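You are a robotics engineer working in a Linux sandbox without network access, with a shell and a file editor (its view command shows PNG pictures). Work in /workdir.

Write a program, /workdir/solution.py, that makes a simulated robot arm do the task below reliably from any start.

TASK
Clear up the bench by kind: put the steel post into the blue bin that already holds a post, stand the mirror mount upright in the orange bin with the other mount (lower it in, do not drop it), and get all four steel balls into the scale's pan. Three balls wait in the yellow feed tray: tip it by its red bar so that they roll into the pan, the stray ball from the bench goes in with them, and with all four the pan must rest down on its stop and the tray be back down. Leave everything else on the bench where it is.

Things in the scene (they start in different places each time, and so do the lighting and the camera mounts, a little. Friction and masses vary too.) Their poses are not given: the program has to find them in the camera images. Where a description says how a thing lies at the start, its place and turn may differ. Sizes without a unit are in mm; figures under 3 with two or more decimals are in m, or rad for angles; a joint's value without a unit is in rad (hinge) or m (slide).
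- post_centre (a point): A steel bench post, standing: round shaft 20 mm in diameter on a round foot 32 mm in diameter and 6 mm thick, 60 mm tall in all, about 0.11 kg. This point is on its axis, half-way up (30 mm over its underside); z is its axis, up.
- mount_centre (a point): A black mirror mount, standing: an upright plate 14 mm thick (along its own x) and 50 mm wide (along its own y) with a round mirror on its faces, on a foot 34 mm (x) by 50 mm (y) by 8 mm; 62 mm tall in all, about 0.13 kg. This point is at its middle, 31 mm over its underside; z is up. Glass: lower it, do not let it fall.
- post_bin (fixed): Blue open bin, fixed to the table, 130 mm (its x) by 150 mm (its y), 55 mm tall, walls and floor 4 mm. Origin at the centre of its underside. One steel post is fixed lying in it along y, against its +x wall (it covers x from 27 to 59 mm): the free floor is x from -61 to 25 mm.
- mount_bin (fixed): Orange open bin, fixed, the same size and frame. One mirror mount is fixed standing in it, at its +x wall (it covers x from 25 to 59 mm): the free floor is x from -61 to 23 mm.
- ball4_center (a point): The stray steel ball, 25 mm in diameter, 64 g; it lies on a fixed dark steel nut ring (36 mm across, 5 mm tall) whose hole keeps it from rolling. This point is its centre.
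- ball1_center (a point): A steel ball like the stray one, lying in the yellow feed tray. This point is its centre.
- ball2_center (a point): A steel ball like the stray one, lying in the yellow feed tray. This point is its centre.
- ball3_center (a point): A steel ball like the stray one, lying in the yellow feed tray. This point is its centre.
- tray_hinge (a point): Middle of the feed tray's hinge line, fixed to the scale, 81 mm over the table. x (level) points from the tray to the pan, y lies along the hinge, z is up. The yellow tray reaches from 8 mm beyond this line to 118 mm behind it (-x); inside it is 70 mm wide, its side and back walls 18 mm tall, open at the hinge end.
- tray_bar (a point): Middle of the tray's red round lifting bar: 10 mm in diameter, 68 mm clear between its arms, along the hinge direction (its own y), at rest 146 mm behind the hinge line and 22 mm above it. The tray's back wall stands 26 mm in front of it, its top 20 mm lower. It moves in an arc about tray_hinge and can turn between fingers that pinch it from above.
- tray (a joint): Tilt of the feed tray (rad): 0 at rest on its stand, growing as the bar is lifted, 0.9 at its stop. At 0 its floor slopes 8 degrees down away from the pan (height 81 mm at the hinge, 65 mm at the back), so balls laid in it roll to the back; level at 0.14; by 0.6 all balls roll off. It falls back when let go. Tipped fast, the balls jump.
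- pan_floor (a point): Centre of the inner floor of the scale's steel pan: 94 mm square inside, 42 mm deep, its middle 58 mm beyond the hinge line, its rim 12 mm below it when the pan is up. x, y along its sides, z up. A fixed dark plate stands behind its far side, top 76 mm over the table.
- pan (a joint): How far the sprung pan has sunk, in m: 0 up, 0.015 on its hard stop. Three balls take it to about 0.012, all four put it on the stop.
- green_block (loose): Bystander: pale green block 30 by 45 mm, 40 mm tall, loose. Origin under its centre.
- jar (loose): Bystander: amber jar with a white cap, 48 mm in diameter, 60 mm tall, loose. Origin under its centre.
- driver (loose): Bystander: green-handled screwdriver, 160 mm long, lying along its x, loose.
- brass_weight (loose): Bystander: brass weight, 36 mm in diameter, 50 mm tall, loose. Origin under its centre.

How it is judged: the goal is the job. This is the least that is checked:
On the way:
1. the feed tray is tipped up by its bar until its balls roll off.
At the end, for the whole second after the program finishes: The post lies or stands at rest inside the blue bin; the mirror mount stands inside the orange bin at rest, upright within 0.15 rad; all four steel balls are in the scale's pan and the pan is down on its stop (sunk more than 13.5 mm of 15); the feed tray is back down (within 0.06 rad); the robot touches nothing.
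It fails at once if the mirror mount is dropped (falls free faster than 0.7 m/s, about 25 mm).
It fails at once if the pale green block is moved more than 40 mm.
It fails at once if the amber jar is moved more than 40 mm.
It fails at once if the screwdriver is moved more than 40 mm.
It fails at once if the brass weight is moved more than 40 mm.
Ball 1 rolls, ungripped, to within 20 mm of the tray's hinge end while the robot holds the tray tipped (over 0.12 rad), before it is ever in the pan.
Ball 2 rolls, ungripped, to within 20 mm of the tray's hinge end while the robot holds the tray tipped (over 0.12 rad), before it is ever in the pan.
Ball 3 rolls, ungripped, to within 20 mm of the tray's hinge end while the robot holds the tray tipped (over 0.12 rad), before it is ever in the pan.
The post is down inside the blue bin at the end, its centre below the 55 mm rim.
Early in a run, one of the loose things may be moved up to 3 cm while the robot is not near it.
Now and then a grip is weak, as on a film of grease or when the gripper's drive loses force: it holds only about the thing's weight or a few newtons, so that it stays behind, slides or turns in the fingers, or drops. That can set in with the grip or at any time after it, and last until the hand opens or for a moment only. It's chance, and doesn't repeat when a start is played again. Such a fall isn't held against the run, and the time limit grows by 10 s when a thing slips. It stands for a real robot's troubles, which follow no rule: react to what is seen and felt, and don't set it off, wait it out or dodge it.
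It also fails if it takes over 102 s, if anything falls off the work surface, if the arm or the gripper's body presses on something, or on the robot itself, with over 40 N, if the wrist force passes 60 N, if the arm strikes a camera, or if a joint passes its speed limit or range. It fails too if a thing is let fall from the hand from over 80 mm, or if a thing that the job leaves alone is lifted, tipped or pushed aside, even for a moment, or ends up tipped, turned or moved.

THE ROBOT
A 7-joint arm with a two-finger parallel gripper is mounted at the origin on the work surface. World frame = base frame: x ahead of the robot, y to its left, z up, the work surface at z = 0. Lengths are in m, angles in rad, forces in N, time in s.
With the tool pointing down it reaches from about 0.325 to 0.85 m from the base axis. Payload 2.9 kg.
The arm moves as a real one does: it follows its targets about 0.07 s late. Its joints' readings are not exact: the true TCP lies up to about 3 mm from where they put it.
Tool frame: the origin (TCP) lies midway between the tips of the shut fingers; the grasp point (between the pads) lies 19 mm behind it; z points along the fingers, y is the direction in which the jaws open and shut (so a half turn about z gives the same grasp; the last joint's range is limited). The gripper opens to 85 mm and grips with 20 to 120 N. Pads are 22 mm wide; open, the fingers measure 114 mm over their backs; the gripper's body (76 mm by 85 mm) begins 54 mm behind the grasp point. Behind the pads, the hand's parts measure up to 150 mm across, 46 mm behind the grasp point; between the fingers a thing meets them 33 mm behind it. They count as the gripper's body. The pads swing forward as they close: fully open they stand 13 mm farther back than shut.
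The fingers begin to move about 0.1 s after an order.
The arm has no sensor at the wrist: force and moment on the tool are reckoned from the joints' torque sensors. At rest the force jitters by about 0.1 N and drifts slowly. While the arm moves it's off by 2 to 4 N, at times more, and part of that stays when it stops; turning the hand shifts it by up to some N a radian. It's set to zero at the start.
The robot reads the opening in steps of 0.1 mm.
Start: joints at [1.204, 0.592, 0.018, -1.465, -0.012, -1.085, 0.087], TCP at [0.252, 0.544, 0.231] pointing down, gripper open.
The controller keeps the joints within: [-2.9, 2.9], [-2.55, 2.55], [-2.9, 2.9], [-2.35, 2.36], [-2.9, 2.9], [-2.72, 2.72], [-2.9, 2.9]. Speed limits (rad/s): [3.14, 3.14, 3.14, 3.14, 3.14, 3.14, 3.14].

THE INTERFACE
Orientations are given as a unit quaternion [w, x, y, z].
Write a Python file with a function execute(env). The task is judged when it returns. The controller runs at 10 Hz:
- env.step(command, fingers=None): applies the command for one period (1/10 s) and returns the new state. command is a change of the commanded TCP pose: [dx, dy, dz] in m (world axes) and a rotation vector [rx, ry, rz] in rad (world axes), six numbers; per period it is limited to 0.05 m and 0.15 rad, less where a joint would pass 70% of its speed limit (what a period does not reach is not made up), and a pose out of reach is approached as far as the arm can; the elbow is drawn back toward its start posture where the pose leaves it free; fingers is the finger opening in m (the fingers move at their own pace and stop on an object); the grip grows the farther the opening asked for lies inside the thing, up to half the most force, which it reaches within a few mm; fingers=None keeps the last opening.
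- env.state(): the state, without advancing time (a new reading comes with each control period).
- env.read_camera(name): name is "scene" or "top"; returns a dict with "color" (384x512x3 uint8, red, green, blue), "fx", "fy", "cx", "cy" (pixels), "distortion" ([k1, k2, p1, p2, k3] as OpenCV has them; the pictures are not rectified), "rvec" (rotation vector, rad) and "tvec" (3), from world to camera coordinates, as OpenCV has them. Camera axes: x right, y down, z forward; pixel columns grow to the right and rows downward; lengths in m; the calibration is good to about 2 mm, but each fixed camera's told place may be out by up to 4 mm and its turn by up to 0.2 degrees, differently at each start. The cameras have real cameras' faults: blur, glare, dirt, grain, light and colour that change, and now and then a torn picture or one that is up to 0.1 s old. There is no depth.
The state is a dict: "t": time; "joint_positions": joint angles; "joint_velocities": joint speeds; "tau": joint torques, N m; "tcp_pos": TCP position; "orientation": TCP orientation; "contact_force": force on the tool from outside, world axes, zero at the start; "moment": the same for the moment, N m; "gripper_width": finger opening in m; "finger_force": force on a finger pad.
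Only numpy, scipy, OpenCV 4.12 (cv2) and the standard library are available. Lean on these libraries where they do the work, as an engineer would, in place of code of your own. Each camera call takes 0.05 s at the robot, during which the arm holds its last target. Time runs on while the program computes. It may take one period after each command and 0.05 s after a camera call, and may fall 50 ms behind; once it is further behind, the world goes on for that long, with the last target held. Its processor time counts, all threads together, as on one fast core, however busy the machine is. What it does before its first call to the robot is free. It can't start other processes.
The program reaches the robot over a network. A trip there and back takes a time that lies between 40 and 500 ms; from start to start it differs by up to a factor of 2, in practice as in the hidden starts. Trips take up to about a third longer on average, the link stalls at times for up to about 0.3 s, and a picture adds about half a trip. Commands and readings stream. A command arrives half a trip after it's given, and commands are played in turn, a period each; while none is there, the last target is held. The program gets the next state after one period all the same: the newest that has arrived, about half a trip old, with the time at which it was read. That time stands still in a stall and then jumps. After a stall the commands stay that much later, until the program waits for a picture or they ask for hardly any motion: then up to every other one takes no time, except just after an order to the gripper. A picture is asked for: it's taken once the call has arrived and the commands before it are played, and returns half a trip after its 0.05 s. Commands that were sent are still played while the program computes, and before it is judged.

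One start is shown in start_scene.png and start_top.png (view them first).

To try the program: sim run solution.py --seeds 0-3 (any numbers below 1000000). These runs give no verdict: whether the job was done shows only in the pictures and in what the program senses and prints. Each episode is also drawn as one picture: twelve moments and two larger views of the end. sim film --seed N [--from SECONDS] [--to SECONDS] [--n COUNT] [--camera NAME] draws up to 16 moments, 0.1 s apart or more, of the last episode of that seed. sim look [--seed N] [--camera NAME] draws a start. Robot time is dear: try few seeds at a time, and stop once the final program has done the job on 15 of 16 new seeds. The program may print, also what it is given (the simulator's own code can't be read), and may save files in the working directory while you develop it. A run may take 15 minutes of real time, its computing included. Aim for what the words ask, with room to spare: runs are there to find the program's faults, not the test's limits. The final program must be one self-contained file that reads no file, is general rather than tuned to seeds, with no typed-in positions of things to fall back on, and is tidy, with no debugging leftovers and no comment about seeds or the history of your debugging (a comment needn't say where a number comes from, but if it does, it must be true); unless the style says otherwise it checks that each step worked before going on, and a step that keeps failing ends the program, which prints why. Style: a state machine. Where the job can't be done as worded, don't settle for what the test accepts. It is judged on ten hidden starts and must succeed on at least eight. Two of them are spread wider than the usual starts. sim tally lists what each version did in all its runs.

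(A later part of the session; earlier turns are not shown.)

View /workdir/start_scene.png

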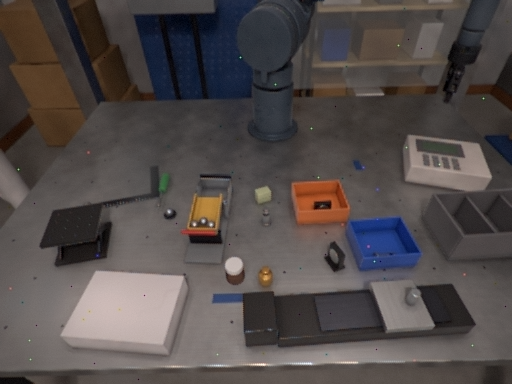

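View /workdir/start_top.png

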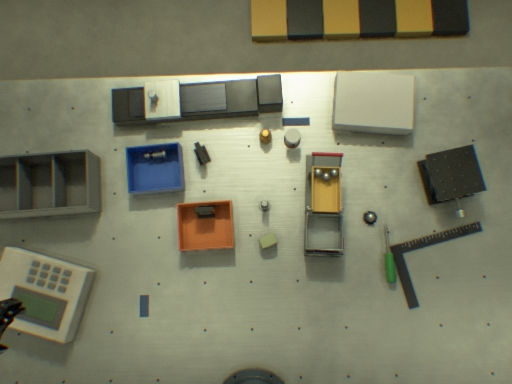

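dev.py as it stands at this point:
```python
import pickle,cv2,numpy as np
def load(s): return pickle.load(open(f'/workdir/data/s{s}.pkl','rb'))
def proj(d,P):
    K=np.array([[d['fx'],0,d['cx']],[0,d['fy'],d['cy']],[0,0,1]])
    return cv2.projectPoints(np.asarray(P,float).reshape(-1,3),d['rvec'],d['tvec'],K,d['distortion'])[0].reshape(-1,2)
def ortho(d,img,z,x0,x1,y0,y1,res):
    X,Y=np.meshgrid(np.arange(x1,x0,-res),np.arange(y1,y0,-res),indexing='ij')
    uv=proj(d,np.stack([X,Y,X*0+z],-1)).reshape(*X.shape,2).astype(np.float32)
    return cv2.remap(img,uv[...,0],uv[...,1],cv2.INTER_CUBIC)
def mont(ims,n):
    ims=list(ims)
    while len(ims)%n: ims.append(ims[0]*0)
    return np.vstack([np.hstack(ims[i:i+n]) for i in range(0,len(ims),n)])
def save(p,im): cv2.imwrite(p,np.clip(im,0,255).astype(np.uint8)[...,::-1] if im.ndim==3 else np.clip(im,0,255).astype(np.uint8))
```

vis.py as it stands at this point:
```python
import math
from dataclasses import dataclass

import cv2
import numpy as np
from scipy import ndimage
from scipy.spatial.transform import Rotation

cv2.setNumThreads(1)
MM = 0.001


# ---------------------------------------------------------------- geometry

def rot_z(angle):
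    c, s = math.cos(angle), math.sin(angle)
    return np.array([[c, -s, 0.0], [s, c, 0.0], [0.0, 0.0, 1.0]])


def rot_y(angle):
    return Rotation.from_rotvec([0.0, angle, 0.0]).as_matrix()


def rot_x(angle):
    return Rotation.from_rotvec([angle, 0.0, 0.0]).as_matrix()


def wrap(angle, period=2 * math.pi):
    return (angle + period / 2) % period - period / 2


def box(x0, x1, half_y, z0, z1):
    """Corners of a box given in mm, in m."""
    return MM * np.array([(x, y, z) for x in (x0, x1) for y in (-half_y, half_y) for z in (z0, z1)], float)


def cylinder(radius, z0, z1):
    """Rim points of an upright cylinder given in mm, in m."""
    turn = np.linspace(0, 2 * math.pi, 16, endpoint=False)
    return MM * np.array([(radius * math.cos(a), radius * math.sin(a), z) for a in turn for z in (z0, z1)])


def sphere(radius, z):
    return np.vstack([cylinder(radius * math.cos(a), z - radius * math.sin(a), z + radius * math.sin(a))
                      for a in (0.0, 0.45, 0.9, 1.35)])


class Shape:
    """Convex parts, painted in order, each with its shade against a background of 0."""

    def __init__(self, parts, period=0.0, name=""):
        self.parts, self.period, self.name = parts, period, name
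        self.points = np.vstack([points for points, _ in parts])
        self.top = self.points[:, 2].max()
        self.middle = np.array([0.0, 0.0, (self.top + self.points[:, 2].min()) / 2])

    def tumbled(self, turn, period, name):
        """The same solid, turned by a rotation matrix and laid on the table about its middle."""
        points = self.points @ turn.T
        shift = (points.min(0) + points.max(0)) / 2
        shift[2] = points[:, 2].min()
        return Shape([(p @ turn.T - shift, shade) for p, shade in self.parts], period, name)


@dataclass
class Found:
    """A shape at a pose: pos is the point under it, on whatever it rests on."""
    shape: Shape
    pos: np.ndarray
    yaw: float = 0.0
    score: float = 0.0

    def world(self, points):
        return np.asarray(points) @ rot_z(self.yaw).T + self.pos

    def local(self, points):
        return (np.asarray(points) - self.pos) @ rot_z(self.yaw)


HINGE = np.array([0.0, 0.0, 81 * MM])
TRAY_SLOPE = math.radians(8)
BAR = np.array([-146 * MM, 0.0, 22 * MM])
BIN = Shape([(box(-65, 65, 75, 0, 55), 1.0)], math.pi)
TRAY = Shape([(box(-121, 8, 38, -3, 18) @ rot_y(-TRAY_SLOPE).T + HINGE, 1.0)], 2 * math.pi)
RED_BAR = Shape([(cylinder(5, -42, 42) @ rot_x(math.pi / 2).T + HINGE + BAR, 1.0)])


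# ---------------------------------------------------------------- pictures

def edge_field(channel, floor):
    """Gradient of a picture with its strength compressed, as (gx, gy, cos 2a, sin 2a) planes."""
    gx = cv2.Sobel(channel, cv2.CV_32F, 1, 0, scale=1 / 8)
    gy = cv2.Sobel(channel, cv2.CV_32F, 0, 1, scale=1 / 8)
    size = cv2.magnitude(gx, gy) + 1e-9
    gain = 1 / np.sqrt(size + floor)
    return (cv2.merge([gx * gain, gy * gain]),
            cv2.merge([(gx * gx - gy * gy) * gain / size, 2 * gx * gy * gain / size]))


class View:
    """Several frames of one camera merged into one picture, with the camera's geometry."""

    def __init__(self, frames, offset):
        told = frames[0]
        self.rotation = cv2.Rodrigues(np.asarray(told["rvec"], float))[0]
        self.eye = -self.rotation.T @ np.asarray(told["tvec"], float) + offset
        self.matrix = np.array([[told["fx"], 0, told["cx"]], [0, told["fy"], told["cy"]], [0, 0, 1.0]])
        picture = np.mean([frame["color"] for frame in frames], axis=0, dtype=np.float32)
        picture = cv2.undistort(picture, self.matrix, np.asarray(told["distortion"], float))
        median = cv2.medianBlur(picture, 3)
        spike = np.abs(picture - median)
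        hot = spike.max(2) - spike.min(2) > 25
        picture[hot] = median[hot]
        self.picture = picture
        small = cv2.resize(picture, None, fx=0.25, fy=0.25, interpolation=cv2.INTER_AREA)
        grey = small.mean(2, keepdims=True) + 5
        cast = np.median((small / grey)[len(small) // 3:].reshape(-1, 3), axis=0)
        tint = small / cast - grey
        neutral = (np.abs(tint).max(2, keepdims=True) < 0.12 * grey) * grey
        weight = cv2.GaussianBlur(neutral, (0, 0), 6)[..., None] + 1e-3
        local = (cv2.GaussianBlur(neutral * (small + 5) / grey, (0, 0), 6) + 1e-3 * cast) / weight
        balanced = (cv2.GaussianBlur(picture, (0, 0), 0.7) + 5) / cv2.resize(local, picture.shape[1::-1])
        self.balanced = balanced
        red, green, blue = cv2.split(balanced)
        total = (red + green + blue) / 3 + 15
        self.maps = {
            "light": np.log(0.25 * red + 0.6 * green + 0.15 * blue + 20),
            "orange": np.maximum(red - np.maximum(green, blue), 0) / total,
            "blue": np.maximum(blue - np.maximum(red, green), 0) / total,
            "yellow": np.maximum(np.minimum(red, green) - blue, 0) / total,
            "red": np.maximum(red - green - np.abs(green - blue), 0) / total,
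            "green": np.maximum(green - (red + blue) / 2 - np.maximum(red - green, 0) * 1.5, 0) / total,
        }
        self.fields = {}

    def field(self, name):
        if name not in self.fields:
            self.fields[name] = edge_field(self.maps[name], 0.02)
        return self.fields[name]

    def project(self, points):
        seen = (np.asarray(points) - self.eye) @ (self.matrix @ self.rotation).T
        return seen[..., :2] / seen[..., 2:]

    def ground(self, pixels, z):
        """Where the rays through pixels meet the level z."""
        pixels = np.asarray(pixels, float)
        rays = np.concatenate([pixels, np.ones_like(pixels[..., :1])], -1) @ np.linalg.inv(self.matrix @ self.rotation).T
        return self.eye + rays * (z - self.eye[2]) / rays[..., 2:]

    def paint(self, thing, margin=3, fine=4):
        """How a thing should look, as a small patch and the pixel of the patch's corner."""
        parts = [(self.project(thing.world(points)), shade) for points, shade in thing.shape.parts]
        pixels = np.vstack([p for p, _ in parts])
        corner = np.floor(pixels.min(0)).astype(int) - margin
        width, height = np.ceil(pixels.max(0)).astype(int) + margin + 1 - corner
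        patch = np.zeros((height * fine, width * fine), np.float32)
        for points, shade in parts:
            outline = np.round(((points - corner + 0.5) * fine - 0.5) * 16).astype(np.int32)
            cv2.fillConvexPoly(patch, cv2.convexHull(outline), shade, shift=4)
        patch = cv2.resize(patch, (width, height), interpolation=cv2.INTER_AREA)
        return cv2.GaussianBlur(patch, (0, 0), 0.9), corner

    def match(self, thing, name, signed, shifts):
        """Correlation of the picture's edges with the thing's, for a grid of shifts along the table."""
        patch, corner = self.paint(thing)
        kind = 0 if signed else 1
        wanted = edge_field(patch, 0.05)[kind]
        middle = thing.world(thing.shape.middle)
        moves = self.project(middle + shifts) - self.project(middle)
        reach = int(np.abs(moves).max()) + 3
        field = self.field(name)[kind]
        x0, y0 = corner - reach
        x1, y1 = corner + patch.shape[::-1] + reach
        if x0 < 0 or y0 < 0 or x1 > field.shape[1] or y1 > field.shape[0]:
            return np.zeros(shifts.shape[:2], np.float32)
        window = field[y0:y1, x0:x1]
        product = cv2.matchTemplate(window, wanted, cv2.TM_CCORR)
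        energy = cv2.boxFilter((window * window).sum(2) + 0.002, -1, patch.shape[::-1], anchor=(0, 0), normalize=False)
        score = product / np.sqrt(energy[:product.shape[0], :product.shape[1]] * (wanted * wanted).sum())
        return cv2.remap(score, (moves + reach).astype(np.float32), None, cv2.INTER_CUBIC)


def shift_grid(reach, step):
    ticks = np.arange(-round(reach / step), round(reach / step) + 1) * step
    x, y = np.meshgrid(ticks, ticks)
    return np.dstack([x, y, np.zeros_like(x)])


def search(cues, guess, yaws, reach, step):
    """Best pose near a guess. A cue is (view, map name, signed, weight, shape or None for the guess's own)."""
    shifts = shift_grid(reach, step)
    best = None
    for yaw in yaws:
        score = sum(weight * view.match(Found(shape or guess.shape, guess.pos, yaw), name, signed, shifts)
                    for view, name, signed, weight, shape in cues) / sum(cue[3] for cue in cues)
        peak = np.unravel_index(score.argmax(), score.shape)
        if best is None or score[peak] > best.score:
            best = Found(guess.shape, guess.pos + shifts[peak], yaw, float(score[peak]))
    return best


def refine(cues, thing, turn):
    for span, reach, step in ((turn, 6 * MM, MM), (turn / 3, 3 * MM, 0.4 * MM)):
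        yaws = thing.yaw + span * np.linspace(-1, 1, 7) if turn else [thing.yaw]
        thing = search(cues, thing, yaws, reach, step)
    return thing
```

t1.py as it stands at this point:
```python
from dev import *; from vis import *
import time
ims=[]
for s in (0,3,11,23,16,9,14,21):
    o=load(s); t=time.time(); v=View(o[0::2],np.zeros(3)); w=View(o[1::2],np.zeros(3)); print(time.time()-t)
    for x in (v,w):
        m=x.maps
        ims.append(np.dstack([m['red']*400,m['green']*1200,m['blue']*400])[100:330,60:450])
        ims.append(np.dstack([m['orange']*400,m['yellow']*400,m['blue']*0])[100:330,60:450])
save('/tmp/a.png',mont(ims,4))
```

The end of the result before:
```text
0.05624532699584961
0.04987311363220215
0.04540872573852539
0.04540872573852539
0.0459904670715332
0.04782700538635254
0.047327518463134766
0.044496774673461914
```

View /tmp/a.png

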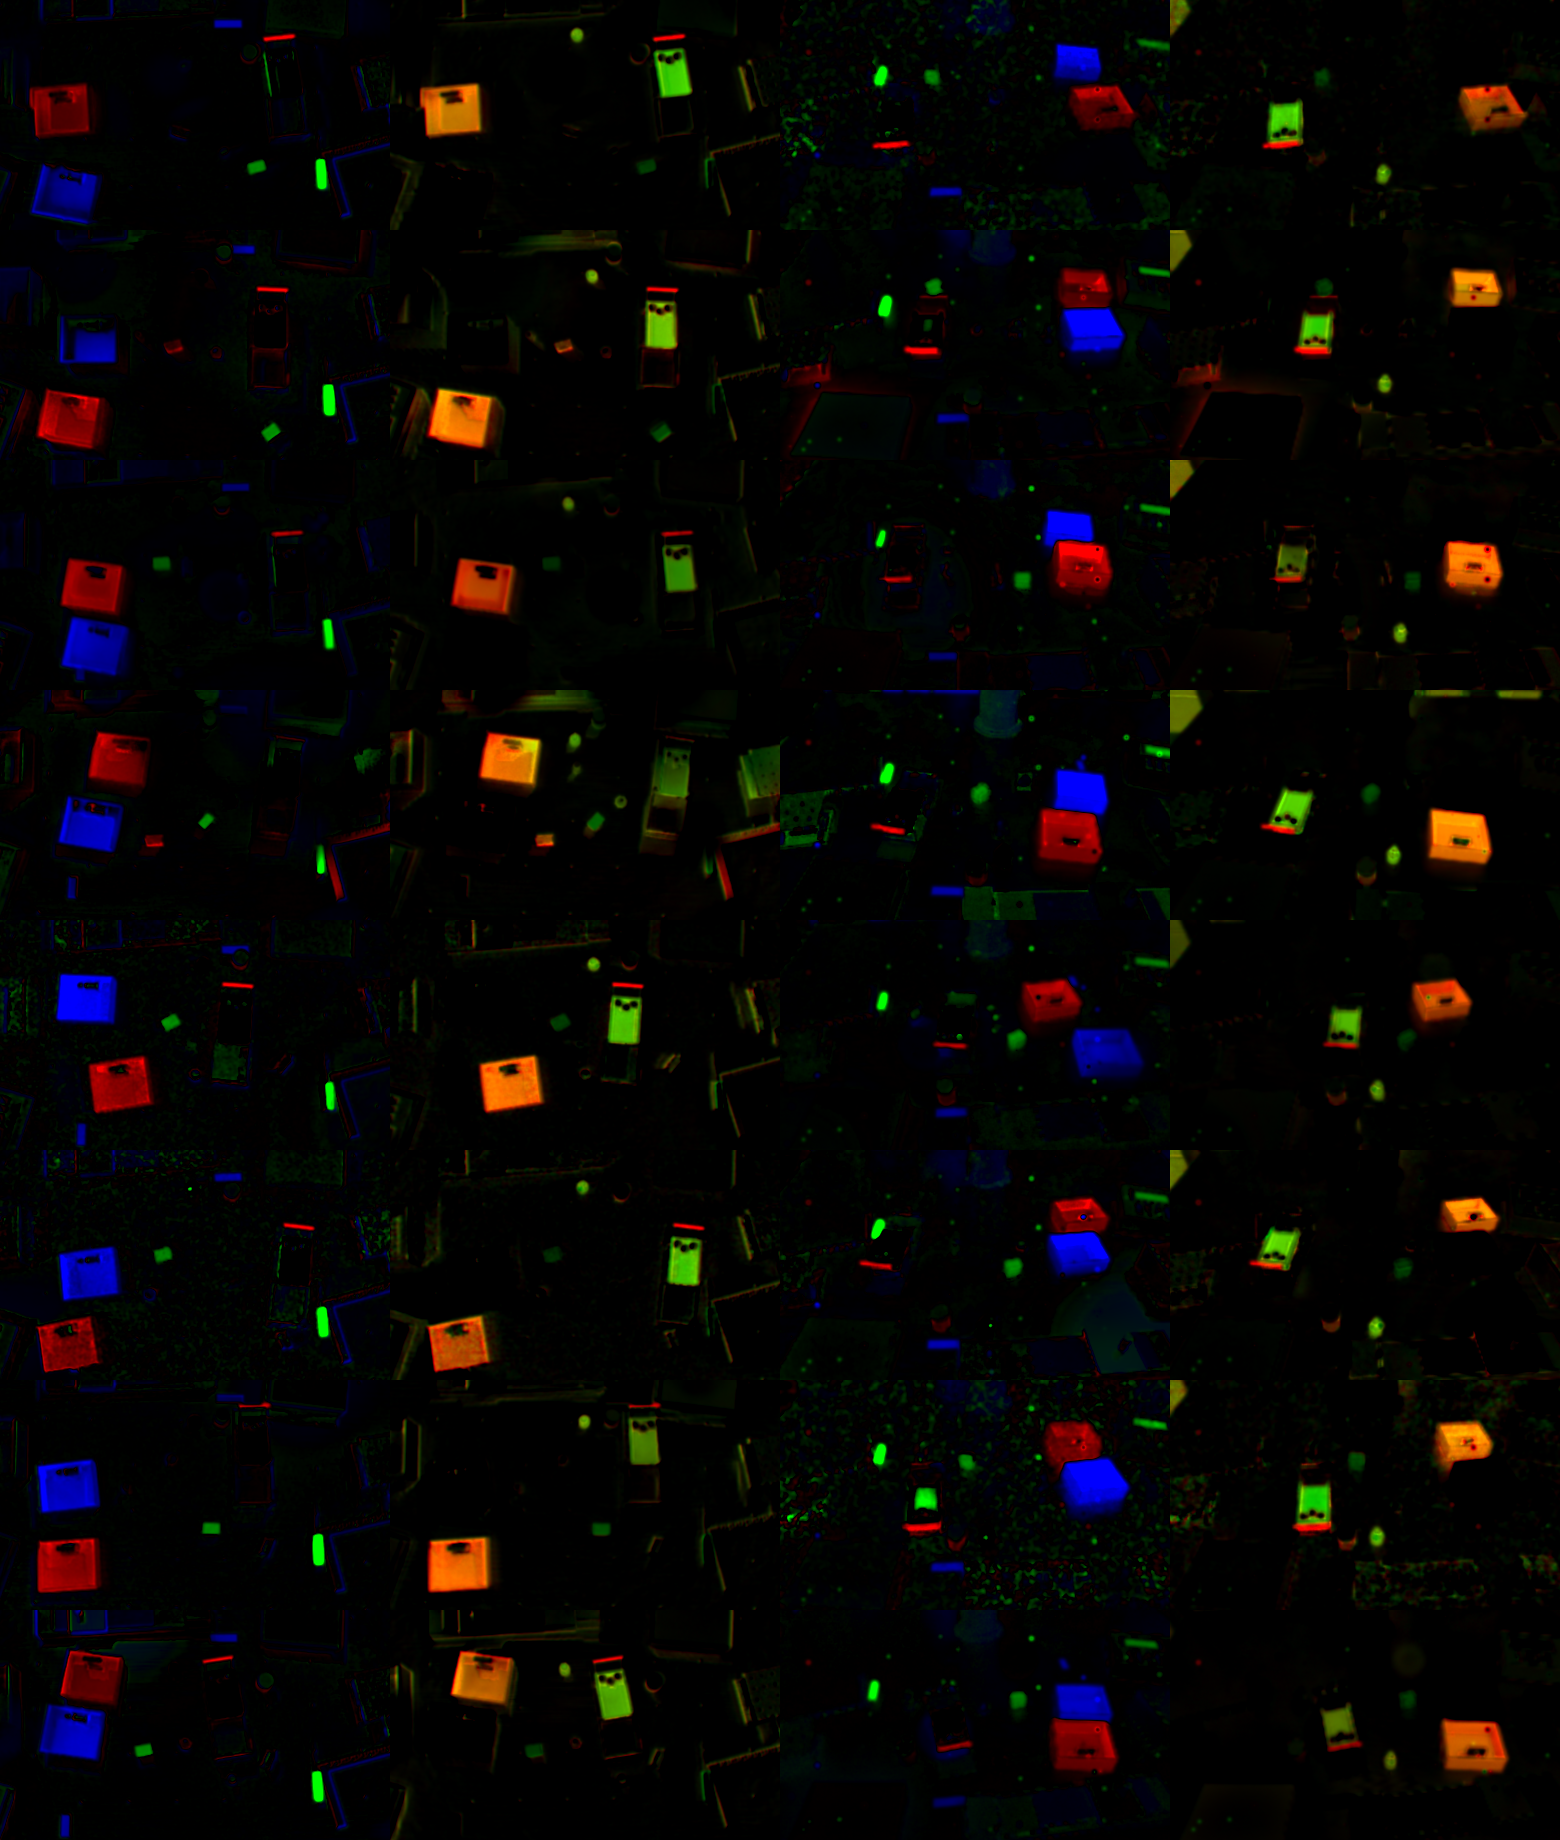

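```bash
cd /workdir; python3 - <<'E'
import re
s=open('vis.py').read()
s=s.replace('''np.maximum(np.minimum(red, green) - blue, 0) / total''','''np.maximum(np.minimum(red, green) - blue - np.maximum(red - green, 0), 0) / total''')
s+='''

PLAN_STEP = 4 * MM
PLAN = np.dstack(np.meshgrid(np.arange(0.1, 0.9, PLAN_STEP), np.arange(-0.65, 0.65, PLAN_STEP), [0.0], indexing="ij"))


def plan_view(view, channel, z):
    """A channel of a picture, redrawn on the grid PLAN as if everything lay at level z."""
    return cv2.remap(channel, view.project(PLAN + (0, 0, z)).astype(np.float32), None, cv2.INTER_LINEAR)


def peaks(plan, count, apart):
    """Table points of a plan's highest local maxima, best first."""
    size = 2 * round(apart / PLAN_STEP) + 1
    rows, columns = np.nonzero((plan >= cv2.dilate(plan, np.ones((size, size)))) & (plan > 0))
    order = np.argsort(-plan[rows, columns])[:count]
    return PLAN[rows[order], columns[order]]


def colour_spots(views, name, z, size, count=1):
    """Where both cameras see a colour, at level z, over about the given size."""
    both = np.prod([cv2.GaussianBlur(plan_view(view, view.maps[name], z), (0, 0), size / 4 / PLAN_STEP) + 0.01
                    for view in views], axis=0)
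    return peaks(both, count, size)


def find_bin(views, colour):
    cues = [(view, colour, True, 1.0, None) for view in views]
    guess = Found(BIN, colour_spots(views, colour, 35 * MM, 130 * MM)[0])
    found = refine(cues, search(cues, guess, np.arange(0, math.pi, 0.12), 30 * MM, 2 * MM), 0.08)
    inside = np.array([(x, y, 30) for x in (36, 42, 48) for y in range(-20, 21, 5)]) * MM
    ends = [ndimage.map_coordinates(views[0].maps[colour], views[0].project(found.world(inside * (side, 1, 1))).T[::-1], order=1).mean()
            for side in (1, -1)]
    if ends[0] > ends[1]:
        found.yaw += math.pi
    found.yaw = wrap(found.yaw)
    return found


def scale_cues(views):
    return [cue for view in views for cue in ((view, "yellow", True, 1.0, TRAY), (view, "red", True, 1.0, RED_BAR))]


def find_scale(views):
    tray = colour_spots(views, "yellow", 80 * MM, 90 * MM)[0]
    cues = scale_cues(views)
    tries = []
    for bar in colour_spots(views, "red", HINGE[2] + BAR[2], 40 * MM, 12):
        if 50 * MM < np.linalg.norm(tray - bar) < 140 * MM:
            yaw = math.atan2(*(tray - bar)[1::-1])
            tries += [search(cues, Found(TRAY, bar - rot_z(a) @ (BAR[0], 0, 0)), [a], 24 * MM, 2 * MM)
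                      for a in yaw + np.arange(-0.36, 0.37, 0.06)]
    return refine(cues, max(tries, key=lambda found: found.score), 0.045) if tries else None
'''
open('vis.py','w').write(s)
E
cat > t2.py <<'E'
from dev import *; from vis import *
import time,pickle
ims=[];res={}
def outline(im,v,th,k,org):
    for p,_ in th.shape.parts:
        q=((v.project(th.world(p))-org)*k*16).astype(np.int32)
        cv2.polylines(im,[cv2.convexHull(q)],True,(0,255,255),1,cv2.LINE_AA,4)
def crop(v,ths,c,n=64,k=5):
    u=v.project(c); im=cv2.getRectSubPix(v.picture,(n,n),tuple(u)); im=cv2.resize(im,None,fx=k,fy=k,interpolation=cv2.INTER_CUBIC)
    im=np.clip(im*120/np.mean(im),0,255).astype(np.uint8)
    for th in ths: outline(im,v,th,k,u-(n-1)/2-0.5+0.5/k)
    return im
if __name__=='__main__':
  for s in range(32):
    o=load(s); V=[View(o[0::2],np.zeros(3)),View(o[1::2],np.zeros(3))]; t=time.time()
    a=find_bin(V,'orange'); b=find_bin(V,'blue'); c=find_scale(V); dt=time.time()-t
    D=[];PP=[]
    for th,f in ((a,lambda v:[(v,'orange',True,1,None)]),(b,lambda v:[(v,'blue',True,1,None)]),(c,lambda v:scale_cues([v]))):
        r=[refine(f(v),refine(f(v),th,0),0) for v in V]; D+=list((r[1].pos-r[0].pos)[:2]*1000)
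    res[s]=(a,b,c,D)
    print(s,'%.2f'%dt,[(round(x.score,2),round(x.yaw,2)) for x in (a,b,c)],np.round(D,1), c.world(BAR).round(3))
    if s<12:
      for v in V: ims.append(crop(v,[c,Found(RED_BAR,c.pos,c.yaw)],c.world([-.07,0,.08])))
  save('/tmp/a.png',mont(ims,6)); pickle.dump(res,open('res.pkl','wb'))
  D=np.array([r[3] for r in res.values()]); print(D.mean(0),D.std(0))
E
python3 t2.py
```

View /tmp/a.png

```text
0 0.31 [(0.51, np.float64(0.1)), (0.59, np.float64(-0.21)), (0.65, np.float64(-3.04))] [-12.6  -9.8  -7.   -1.8  -5.2  -4.6] [ 0.73  -0.268  0.022]
1 0.31 [(0.48, np.float64(-0.06)), (0.5, np.float64(0.17)), (0.49, np.float64(-3.21))] [ 13.6 -15.6   8.4  -9.2   9.2  -9.4] [ 0.65  -0.229  0.022]
2 0.36 [(0.59, np.float64(-0.18)), (0.59, np.float64(-0.17)), (0.66, np.float64(-3.17))] [-6.2  4.6  0.2  0.2 -2.   3. ] [ 0.758 -0.218  0.022]
3 0.49 [(0.61, np.float64(-0.15)), (0.59, np.float64(0.04)), (0.64, np.float64(3.11))] [10.   4.4  0.  -3.6  4.8  0.2] [ 0.66  -0.221  0.022]
4 0.45 [(0.59, np.float64(-0.13)), (0.55, np.float64(-0.16)), (0.64, np.float64(3.11))] [-6.6 -2.8 -4.4  0.6 -2.4 -3. ] [ 0.745 -0.195  0.022]
5 0.44 [(0.61, np.float64(-0.19)), (0.59, np.float64(-0.09)), (0.66, np.float64(-3.17))] [-1.2 -0.6 -0.4 -2.6  3.4 -5.6] [ 0.704 -0.181  0.022]
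6 0.45 [(0.62, np.float64(-0.07)), (0.6, np.float64(-0.06)), (0.64, np.float64(2.99))] [ 1.6 -0.2  8.   1.   3.6 -1.4] [ 0.666 -0.186  0.022]
7 0.39 [(0.64, np.float64(0.13)), (0.65, np.float64(-0.11)), (0.7, np.float64(3.06))] [-9.4  6.4 -4.4  5.2 -3.   0.4] [ 0.632 -0.206  0.022]
8 0.37 [(0.64, np.float64(-0.04)), (0.62, np.float64(0.12)), (0.59, np.float64(-3.23))] [ 6.4 -4.4 10.4 -1.2  6.   2.6] [ 0.646 -0.225  0.022]
9 0.44 [(0.53, np.float64(0.17)), (0.6, np.float64(0.11)), (0.68, np.float64(2.99))] [-5.4  0.8 -5.6 -2.6 -4.  -3.2] [ 0.627 -0.317  0.022]
10 0.43 [(0.6, np.float64(0.14)), (0.62, np.float64(-0.15)), (0.68, np.float64(-3.13))] [ 3.2 -3.   7.4  2.8  4.   2.6] [ 0.77  -0.194  0.022]
11 0.41 [(0.64, np.float64(-0.13)), (0.62, np.float64(-0.19)), (0.56, np.float64(-3.1))] [ 6.6 -4.8  5.4 -0.6  4.2  5.6] [ 0.634 -0.269  0.022]
12 0.39 [(0.66, np.float64(-0.16)), (0.62, np.float64(-0.15)), (0.63, np.float64(3.03))] [ 1.  -1.2  6.4 -3.6  5.4 -3.2] [ 0.712 -0.164  0.022]
13 0.34 [(0.48, np.float64(-0.2)), (0.59, np.float64(-0.1)), (0.59, np.float64(3.01))] [-1.2 -1.2 -5.4 -8.4 -6.  -5.6] [ 0.752 -0.136  0.022]
14 0.38 [(0.65, np.float64(0.07)), (0.67, np.float64(0.14)), (0.48, np.float64(3.19))] [10.2 -7.2  2.6 -2.6  7.  -3.8] [ 0.75  -0.194  0.022]
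15 0.36 [(0.65, np.float64(-0.08)), (0.66, np.float64(-0.19)), (0.55, np.float64(3.16))] [ 3.4 -4.4  2.6 -3.6  5.4 -4.4] [ 0.698 -0.256  0.022]
16 0.34 [(0.68, np.float64(0.14)), (0.61, np.float64(-0.06)), (0.47, np.float64(-3.24))] [10.8 -0.4  8.2  6.4 10.8  4. ] [ 0.665 -0.141  0.022]
17 0.36 [(0.58, np.float64(0.04)), (0.59, np.float64(-0.05)), (0.39, np.float64(2.99))] [ 9.  -8.6 10.2 -9.6 11.4 -6. ] [ 0.618 -0.308  0.022]
18 0.36 [(0.57, np.float64(0.01)), (0.67, np.float64(-0.17)), (0.68, np.float64(3.24))] [12.2 -7.2  4.6 -0.6  4.2 -1.6] [ 0.704 -0.163  0.022]
19 0.38 [(0.68, np.float64(0.01)), (0.61, np.float64(-0.19)), (0.61, np.float64(3.11))] [-7.8 -2.8 -7.   0.6 -4.6 -3.8] [ 0.77  -0.195  0.022]
20 0.51 [(0.67, np.float64(0.2)), (0.69, np.float64(0.01)), (0.65, np.float64(-3.21))] [ 9.  -4.2  2.   0.8  0.   0.4] [ 0.671 -0.216  0.022]
21 0.43 [(0.59, np.float64(-0.18)), (0.55, np.float64(-0.17)), (0.49, np.float64(-2.99))] [-5.2  1.6 -7.  -3.6 -8.4 -4.4] [ 0.712 -0.111  0.022]
22 0.38 [(0.65, np.float64(0.1)), (0.63, np.float64(0.06)), (0.69, np.float64(3.11))] [0.4 2.2 0.4 1.2 0.  1.6] [ 0.749 -0.215  0.022]
23 0.32 [(0.69, np.float64(-0.12)), (0.68, np.float64(-0.16)), (0.57, np.float64(3.0))] [-2.   2.2 -5.   0.8  3.4 -1.4] [ 0.692 -0.29   0.022]
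24 0.30 [(0.61, np.float64(-0.16)), (0.53, np.float64(0.01)), (0.58, np.float64(-3.02))] [ 10.2  -2.2   7.4 -10.2   8.   -7. ] [ 0.697 -0.24   0.022]
25 0.35 [(0.68, np.float64(0.1)), (0.66, np.float64(-0.05)), (0.54, np.float64(-3.19))] [ 7.  -4.6 -0.6  0.8  3.8 -7.2] [ 0.709 -0.25   0.022]
26 0.36 [(0.61, np.float64(-0.14)), (0.64, np.float64(0.07)), (0.46, np.float64(-3.01))] [ 8.   4.6 11.   1.8 10.2 -1. ] [ 0.728 -0.118  0.022]
27 0.35 [(0.59, np.float64(-0.11)), (0.67, np.float64(-0.07)), (0.49, np.float64(-3.03))] [ 9.4  4.4  6.4  3.  11.   3.6] [ 0.78  -0.091  0.022]
28 0.40 [(0.66, np.float64(0.17)), (0.71, np.float64(-0.19)), (0.58, np.float64(3.23))] [ 6.2 -2.8  6.4 -0.4  6.   0.4] [ 0.766 -0.1    0.022]
29 0.31 [(0.62, np.float64(0.14)), (0.56, np.float64(-0.11)), (0.58, np.float64(-3.26))] [ 9.2  0.8  5.6 -2.   8.  -2.8] [ 0.625 -0.158  0.022]
30 0.32 [(0.62, np.float64(-0.16)), (0.62, np.float64(0.03)), (0.53, np.float64(-3.01))] [ 8.4  2.4 11.6  5.2  9.2  0.4] [ 0.686 -0.224  0.022]
31 0.40 [(0.58, np.float64(-0.14)), (0.62, np.float64(-0.02)), (0.64, np.float64(-3.06))] [ -9.2 -12.   -8.6  -2.6  -6.   -0.2] [ 0.629 -0.19   0.022]
[ 2.78125 -2.05     2.18125 -1.2      3.04375 -1.7125 ] [7.32228779 5.02866782 6.1105154  4.00780489 5.59614474 3.59580919]
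```

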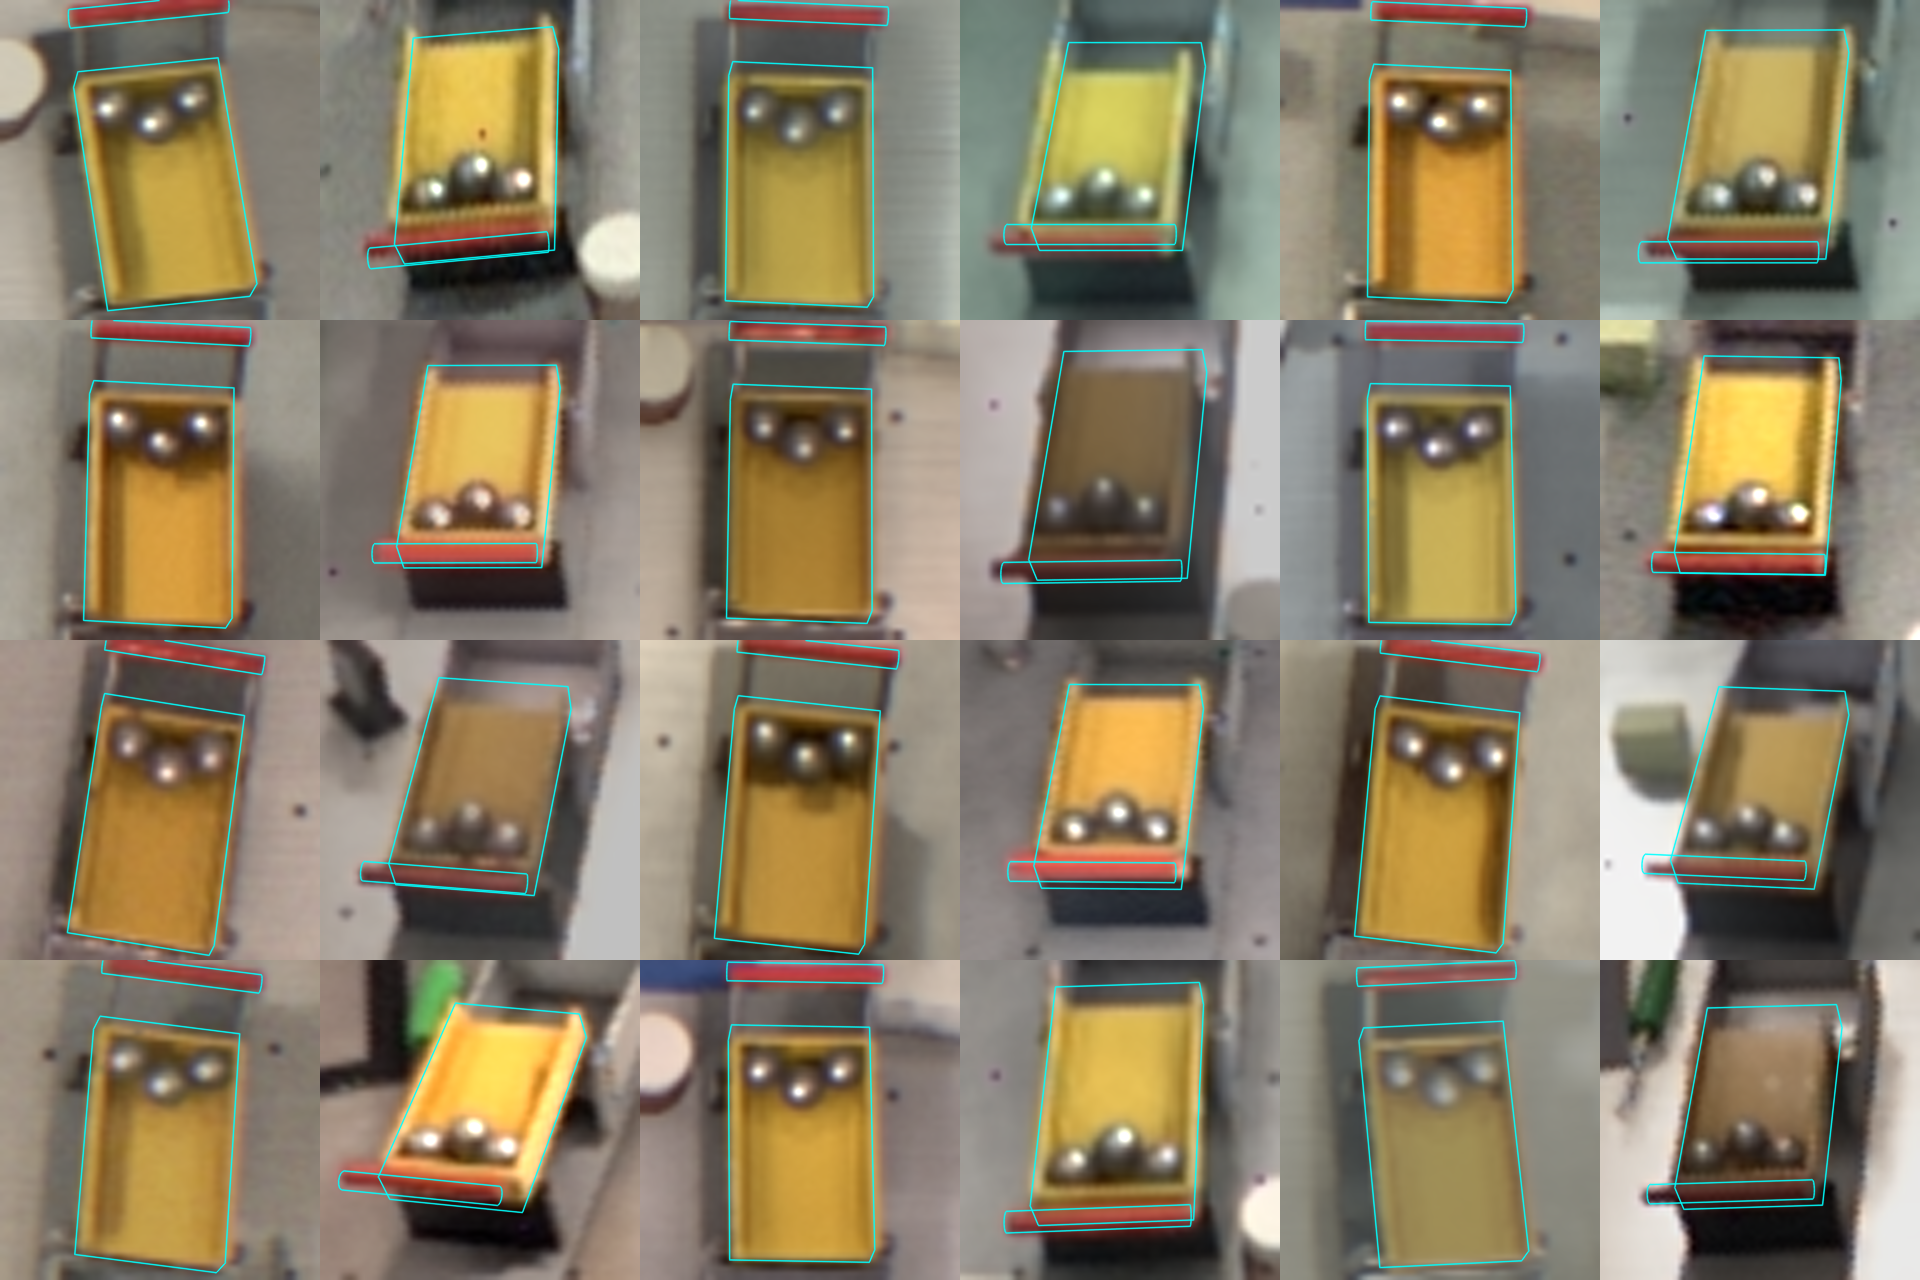

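```bash
cd /workdir; sed -i 's/box(-121, 8, 38, -3, 18)/box(-118, 8, 38.5, -3, 18)/' vis.py; cat > t3.py <<'E'
from dev import *; from vis import *
import pickle
res=pickle.load(open('res.pkl','rb'))
def holes(v):
    L=v.maps['light']; g=cv2.GaussianBlur(L,(0,0),2.5)-L
    ring=cv2.morphologyEx(L,cv2.MORPH_BLACKHAT,np.ones((5,5)))
    r,c=np.nonzero((g>=cv2.dilate(g,np.ones((11,11))))&(g>0.04))
    out=[]
    for y,x in zip(r,c):
        if 5<y<378 and 5<x<506:
            p=L[y-5:y+6,x-5:x+6]; b=np.r_[p[0],p[-1],p[:,0],p[:,-1]]
            if b.std()<0.3*g[y,x]+.01:
                dx=(g[y,x+1]-g[y,x-1])/2/(2*g[y,x]-g[y,x+1]-g[y,x-1]);dy=(g[y+1,x]-g[y-1,x])/2/(2*g[y,x]-g[y+1,x]-g[y-1,x])
                out.append((x+dx,y+dy))
    return v.ground(np.array(out),0)[:,:2] if out else np.zeros((0,2))
H=[]
for s in range(32):
    o=load(s); H.append([holes(View(o[c::2],np.zeros(3))) for c in (0,1)])
G=np.array([(0.208+.13*i,0.13*j) for i in range(5) for j in range(-3,4)])
E=np.full((32,2,len(G),2),np.nan)
for s in range(32):
    for c in (0,1):
        for k,g in enumerate(G):
            if len(H[s][c]):
                d=H[s][c]-g; i=np.linalg.norm(d,axis=1).argmin()
                if np.linalg.norm(d[i])<.018: E[s,c,k]=d[i]*1000
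import warnings; warnings.simplefilter('ignore')
np.set_printoptions(precision=1,suppress=True,linewidth=160)
for c in (0,1):
    for a in (0,1): print(c,a); print(np.nanmedian(E[:,c,:,a],0).reshape(5,7))
sel=(G[:,0]>.3)&(np.abs(G[:,1]+.05)<.3)
e=np.nanmedian(E[:,:,sel],2); print(np.c_[e[:,0],e[:,1],e[:,1]-e[:,0],[res[s][3][4:] for s in range(32)]]); print(np.nanmean(e,0),np.nanstd(e,0))
pickle.dump(e,open('camerr.pkl','wb'))
E
python3 t3.py
```

```text
0 0
[[nan 1.2 1.2 1.3 1.3 nan 1.4]
 [nan nan 1.  1.4 1.5 2.2 nan]
 [2.4 0.9 nan 1.6 1.7 1.7 1.9]
 [1.1 1.3 2.1 nan 1.4 0.2 2.1]
 [1.  1.3 1.7 1.2 nan 1.6 1.9]]
0 1
[[ nan  1.4  1.3  1.4  1.6  nan  1.3]
 [ nan  nan  1.1  1.3  1.   3.3  nan]
 [-0.3  2.9  nan  1.2  1.7 -0.6  0.4]
 [ 1.1  0.6  1.2  nan  0.3  1.8  0.1]
 [ 1.   0.5  0.7  1.   nan  1.4  1. ]]
1 0
[[  4.    2.6   2.1   6.4   3.9   2.2   3.9]
 [  nan   nan   2.3   3.3   2.2   2.4   nan]
 [  7.1   2.6   nan   0.3   2.    nan   3.6]
 [  2.5   4.5   1.1   nan   3.2  -1.6   2.1]
 [  nan   4.2   0.5   2.8 -12.9   2.    2.2]]
1 1
[[ 11.4   1.7   0.3   2.2  -0.1 -12.2   0.4]
 [  nan   nan   0.2   1.5   0.9   2.    nan]
 [  3.6   3.    nan   1.    0.    nan  -1.4]
 [  1.5   3.3   0.4   nan   1.1   0.1   1.1]
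 [  nan   0.5   0.3   0.4  -3.8   0.5   1.1]]
[[  6.1   1.7  -4.2  -0.3 -10.3  -2.   -5.2  -4.6]
 [ -3.2   5.5   3.4  -3.3   6.6  -8.8   9.2  -9.4]
 [  5.9  -0.4   1.7   3.1  -4.1   3.5  -2.    3. ]
 [  2.9  -2.7   2.9  -0.3  -0.    2.4   4.8   0.2]
 [  1.5   3.   -6.9   0.2  -8.4  -2.8  -2.4  -3. ]
 [  1.5  -0.2   0.2  -3.1  -1.4  -2.9   3.4  -5.6]
 [  1.3  -0.3   3.8   0.2   2.5   0.5   3.6  -1.4]
 [  3.4  -1.1  -3.4   3.3  -6.8   4.4  -3.    0.4]
 [  0.8  -3.7   7.9  -1.6   7.1   2.1   6.    2.6]
 [  7.5   1.4   0.4   2.1  -7.1   0.8  -4.   -3.2]
 [  2.7   2.1  -3.9   1.8  -6.6  -0.3   4.    2.6]
 [ -2.7  -0.5   0.1  -1.9   2.9  -1.4   4.2   5.6]
 [  0.9   3.6   4.5   0.1   3.6  -3.4   5.4  -3.2]
 [  9.4   3.4   1.5   1.3  -7.9  -2.2  -6.   -5.6]
 [ -0.8   3.3   0.1   1.7   0.9  -1.5   7.   -3.8]
 [  1.    2.8   3.1   0.3   2.1  -2.5   5.4  -4.4]
 [ -1.9  -3.5   7.    2.3   8.9   5.8  10.8   4. ]
 [ -2.7   4.8   5.6  -0.3   8.3  -5.2  11.4  -6. ]
 [  2.2   2.8   4.8   3.    2.6   0.2   4.2  -1.6]
 [  6.8   2.7  -2.8   1.   -9.6  -1.7  -4.6  -3.8]
 [  1.6  -3.3   2.3  -2.5   0.8   0.9   0.    0.4]
 [  5.8   5.6  -1.2   1.6  -7.1  -4.   -8.4  -4.4]
 [  1.3  -1.4  -1.1   2.7  -2.4   4.    0.    1.6]
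 [  2.3  -0.4   0.9   1.   -1.5   1.4   3.4  -1.4]
 [ -2.    5.8   3.7   0.7   5.7  -5.1   8.   -7. ]
 [ -2.    0.2   2.3  -2.2   4.3  -2.3   3.8  -7.2]
 [ -2.2   0.6   4.9   4.    7.1   3.4  10.2  -1. ]
 [  1.9  -3.2   4.3   3.8   2.4   7.   11.    3.6]
 [ -0.3   3.1   3.6   3.9   3.9   0.7   6.    0.4]
 [  1.2   0.6   7.1  -1.3   5.9  -1.9   8.   -2.8]
 [ -0.3  -0.5   7.8   4.3   8.1   4.8   9.2   0.4]
 [  8.1   1.   -0.8  -0.9  -8.9  -1.9  -6.   -0.2]]
[[1.8 1. ]
 [1.9 0.8]] [[3.3 2.7]
 [3.6 2.1]]
```

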